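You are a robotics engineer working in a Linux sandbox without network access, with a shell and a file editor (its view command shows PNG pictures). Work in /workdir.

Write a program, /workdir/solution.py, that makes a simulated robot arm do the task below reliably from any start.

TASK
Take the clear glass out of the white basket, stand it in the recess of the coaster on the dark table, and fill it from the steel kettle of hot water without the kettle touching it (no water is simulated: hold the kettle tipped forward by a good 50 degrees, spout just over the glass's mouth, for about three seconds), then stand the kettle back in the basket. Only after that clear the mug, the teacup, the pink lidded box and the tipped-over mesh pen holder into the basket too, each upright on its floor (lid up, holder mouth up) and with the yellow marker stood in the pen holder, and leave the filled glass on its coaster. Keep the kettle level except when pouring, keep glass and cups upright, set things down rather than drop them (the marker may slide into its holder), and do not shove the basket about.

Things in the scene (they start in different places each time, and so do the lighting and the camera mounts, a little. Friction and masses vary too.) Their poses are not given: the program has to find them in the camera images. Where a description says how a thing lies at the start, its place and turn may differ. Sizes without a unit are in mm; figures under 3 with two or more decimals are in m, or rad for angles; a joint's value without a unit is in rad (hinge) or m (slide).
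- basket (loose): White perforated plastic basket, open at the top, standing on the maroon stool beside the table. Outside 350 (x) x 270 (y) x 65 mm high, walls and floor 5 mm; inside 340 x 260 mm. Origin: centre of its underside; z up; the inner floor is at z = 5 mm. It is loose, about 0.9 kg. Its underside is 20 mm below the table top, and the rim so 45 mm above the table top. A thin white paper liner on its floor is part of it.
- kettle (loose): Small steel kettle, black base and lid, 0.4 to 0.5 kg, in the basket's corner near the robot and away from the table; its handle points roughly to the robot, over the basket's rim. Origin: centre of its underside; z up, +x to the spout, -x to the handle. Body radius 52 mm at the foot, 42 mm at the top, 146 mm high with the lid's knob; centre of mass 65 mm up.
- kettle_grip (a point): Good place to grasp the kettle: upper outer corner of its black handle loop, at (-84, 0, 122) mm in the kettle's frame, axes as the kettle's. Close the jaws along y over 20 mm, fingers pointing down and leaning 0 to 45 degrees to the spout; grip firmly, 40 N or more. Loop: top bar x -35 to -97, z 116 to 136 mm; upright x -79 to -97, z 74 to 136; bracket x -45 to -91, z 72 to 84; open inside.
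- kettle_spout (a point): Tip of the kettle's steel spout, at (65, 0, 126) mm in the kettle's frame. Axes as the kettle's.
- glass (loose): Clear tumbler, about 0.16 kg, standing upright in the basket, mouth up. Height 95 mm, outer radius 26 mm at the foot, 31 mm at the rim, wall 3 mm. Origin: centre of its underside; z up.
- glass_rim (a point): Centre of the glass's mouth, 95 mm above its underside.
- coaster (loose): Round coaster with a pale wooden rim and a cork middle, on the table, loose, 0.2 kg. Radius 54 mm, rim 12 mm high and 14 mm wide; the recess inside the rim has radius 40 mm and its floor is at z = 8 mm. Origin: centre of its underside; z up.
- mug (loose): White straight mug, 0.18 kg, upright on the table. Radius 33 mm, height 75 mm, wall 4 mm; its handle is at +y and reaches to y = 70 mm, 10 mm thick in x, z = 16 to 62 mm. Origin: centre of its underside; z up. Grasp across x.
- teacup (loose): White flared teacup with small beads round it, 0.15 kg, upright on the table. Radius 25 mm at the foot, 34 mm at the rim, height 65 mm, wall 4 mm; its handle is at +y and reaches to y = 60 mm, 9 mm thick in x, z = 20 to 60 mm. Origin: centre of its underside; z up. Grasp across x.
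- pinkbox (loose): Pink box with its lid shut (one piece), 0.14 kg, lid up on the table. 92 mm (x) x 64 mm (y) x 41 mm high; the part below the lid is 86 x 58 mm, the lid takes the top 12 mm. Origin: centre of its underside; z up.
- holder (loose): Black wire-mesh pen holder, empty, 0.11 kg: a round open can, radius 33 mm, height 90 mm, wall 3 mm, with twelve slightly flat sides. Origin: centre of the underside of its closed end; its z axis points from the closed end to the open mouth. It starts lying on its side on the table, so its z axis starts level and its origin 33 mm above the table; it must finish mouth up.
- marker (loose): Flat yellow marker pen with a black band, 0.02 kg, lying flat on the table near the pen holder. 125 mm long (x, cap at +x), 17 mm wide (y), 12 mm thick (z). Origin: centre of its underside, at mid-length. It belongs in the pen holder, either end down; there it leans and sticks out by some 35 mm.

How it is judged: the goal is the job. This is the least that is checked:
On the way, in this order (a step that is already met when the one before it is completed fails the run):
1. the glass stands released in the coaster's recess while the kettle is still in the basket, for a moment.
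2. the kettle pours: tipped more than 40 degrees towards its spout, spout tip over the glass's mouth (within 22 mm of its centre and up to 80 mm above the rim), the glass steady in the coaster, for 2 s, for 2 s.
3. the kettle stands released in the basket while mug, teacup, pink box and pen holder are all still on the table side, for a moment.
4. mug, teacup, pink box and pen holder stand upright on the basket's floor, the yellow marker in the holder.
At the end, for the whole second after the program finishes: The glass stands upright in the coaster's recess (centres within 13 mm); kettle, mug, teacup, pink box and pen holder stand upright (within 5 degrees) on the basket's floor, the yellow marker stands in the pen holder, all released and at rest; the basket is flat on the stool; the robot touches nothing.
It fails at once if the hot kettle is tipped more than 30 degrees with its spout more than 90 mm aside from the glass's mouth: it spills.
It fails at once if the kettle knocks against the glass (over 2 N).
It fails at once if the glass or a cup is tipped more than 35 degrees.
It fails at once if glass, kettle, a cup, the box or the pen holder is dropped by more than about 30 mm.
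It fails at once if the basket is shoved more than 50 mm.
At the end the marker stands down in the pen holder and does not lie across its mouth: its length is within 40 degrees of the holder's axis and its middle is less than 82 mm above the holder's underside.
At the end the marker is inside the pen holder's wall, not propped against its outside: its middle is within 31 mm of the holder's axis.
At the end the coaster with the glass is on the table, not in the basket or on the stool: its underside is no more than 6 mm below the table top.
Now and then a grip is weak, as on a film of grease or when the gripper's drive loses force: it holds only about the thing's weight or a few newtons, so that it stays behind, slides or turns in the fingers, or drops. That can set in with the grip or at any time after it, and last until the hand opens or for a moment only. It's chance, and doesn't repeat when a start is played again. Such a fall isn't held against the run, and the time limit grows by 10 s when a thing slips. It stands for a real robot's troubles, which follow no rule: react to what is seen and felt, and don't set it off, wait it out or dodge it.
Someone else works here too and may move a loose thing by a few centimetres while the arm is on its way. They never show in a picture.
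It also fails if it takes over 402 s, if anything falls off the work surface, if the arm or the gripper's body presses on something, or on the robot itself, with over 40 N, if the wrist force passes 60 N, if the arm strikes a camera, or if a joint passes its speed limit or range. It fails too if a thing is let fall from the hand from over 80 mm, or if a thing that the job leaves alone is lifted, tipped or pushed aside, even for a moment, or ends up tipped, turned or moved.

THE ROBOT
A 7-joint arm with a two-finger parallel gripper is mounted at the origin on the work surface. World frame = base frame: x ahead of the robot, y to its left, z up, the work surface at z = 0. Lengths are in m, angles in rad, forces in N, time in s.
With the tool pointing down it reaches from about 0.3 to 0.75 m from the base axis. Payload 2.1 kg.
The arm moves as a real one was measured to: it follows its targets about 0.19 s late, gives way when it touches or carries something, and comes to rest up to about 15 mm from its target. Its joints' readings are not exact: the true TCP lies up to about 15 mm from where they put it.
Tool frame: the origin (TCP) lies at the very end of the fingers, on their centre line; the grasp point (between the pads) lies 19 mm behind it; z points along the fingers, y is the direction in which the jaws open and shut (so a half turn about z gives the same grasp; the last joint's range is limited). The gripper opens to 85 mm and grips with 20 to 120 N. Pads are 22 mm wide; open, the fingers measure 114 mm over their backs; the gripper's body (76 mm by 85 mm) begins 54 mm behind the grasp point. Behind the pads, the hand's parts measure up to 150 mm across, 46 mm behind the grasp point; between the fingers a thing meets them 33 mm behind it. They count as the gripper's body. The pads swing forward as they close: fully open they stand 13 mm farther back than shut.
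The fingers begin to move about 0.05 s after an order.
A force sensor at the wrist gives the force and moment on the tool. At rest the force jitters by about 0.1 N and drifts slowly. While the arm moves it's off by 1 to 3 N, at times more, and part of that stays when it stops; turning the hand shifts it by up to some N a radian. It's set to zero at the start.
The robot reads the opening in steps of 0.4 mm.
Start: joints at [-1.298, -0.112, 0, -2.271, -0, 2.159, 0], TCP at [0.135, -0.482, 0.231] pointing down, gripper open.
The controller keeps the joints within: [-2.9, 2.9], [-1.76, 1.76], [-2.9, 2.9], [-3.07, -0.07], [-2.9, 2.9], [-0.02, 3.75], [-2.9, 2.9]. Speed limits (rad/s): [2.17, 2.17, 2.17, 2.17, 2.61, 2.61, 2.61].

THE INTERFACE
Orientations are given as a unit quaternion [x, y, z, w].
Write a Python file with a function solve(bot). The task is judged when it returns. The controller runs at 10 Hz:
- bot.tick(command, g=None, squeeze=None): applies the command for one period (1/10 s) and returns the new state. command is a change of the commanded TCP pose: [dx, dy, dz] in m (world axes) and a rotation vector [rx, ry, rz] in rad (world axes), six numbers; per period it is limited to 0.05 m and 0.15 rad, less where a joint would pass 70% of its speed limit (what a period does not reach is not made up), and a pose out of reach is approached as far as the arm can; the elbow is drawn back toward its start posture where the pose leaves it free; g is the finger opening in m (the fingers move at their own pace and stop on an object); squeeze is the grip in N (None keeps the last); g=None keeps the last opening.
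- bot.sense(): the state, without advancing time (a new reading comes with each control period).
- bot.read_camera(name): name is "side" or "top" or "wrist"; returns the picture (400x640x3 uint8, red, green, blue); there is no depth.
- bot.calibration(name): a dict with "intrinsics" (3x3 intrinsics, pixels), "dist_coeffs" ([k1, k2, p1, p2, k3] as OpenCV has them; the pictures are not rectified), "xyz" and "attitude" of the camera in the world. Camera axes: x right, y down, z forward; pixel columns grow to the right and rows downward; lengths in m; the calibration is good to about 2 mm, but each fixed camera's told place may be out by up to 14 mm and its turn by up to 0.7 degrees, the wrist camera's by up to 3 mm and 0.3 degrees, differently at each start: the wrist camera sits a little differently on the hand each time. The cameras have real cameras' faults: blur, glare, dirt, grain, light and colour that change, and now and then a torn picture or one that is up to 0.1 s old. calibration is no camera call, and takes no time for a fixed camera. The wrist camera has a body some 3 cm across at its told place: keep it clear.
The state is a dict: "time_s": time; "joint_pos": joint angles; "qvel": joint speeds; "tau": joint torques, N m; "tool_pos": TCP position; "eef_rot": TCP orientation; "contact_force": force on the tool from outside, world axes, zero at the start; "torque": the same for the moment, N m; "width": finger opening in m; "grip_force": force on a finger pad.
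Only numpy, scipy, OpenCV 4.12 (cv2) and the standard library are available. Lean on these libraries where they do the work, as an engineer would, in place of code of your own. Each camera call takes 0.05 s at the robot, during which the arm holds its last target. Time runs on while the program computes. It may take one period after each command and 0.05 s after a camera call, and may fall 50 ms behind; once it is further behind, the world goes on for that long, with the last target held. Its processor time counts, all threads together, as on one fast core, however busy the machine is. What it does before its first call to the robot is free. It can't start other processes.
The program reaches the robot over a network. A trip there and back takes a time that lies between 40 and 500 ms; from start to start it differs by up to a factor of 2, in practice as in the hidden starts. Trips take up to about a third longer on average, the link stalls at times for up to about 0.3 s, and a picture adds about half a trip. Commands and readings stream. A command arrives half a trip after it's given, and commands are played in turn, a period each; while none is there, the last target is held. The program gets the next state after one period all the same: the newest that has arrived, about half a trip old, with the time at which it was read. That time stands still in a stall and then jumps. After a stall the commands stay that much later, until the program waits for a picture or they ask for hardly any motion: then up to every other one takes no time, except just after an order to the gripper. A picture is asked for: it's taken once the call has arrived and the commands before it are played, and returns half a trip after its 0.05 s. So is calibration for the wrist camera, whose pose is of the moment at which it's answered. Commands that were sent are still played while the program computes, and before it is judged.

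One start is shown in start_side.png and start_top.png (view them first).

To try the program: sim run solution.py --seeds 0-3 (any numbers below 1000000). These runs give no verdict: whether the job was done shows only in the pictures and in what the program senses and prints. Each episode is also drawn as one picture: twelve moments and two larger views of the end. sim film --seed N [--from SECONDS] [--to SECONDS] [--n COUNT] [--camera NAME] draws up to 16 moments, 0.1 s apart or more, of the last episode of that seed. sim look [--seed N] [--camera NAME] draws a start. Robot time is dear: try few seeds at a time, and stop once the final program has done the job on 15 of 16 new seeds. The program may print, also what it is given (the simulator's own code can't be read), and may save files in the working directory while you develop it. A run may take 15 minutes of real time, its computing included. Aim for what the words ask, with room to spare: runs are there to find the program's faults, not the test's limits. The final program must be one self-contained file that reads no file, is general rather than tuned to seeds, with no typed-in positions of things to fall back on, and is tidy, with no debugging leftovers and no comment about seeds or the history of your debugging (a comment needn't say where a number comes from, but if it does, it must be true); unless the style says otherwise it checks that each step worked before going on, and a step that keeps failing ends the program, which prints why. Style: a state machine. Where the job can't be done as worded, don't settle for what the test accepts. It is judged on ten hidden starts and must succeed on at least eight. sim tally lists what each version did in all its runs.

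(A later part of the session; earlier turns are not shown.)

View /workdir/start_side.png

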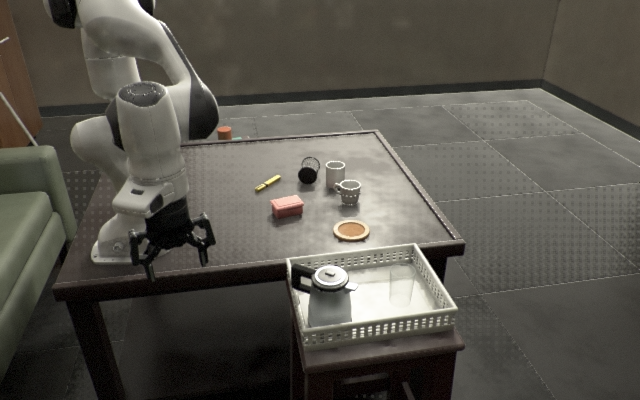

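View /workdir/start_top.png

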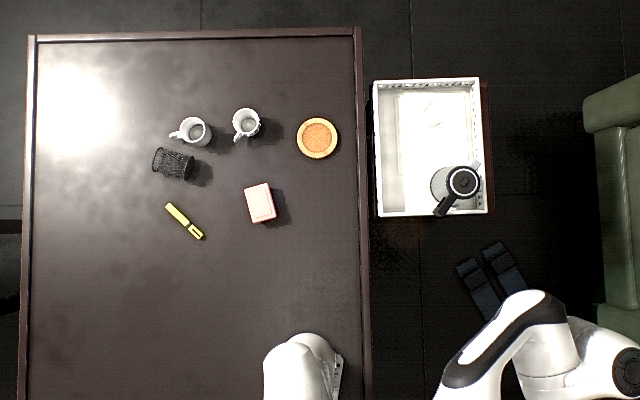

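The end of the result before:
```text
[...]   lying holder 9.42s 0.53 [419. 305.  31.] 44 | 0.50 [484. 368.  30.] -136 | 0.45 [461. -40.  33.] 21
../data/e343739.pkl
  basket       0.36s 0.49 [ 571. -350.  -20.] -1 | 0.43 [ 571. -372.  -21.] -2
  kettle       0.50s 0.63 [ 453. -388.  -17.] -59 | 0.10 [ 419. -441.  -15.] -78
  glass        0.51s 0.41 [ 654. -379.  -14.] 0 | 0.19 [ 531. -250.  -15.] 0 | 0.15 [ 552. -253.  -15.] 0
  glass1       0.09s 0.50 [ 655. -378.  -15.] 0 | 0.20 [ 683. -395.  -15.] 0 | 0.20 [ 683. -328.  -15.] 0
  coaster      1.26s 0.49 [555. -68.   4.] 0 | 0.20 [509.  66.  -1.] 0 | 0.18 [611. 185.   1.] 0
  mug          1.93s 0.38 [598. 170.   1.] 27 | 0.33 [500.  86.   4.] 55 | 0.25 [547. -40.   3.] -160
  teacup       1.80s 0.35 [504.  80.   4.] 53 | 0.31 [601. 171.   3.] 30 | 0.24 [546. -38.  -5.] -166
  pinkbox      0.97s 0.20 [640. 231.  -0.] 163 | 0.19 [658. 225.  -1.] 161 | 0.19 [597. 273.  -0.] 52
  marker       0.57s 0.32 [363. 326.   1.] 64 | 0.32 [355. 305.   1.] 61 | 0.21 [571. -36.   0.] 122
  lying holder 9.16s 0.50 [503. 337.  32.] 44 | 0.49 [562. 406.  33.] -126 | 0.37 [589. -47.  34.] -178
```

View /workdir/dev/a.png

View /workdir/dev/b.png

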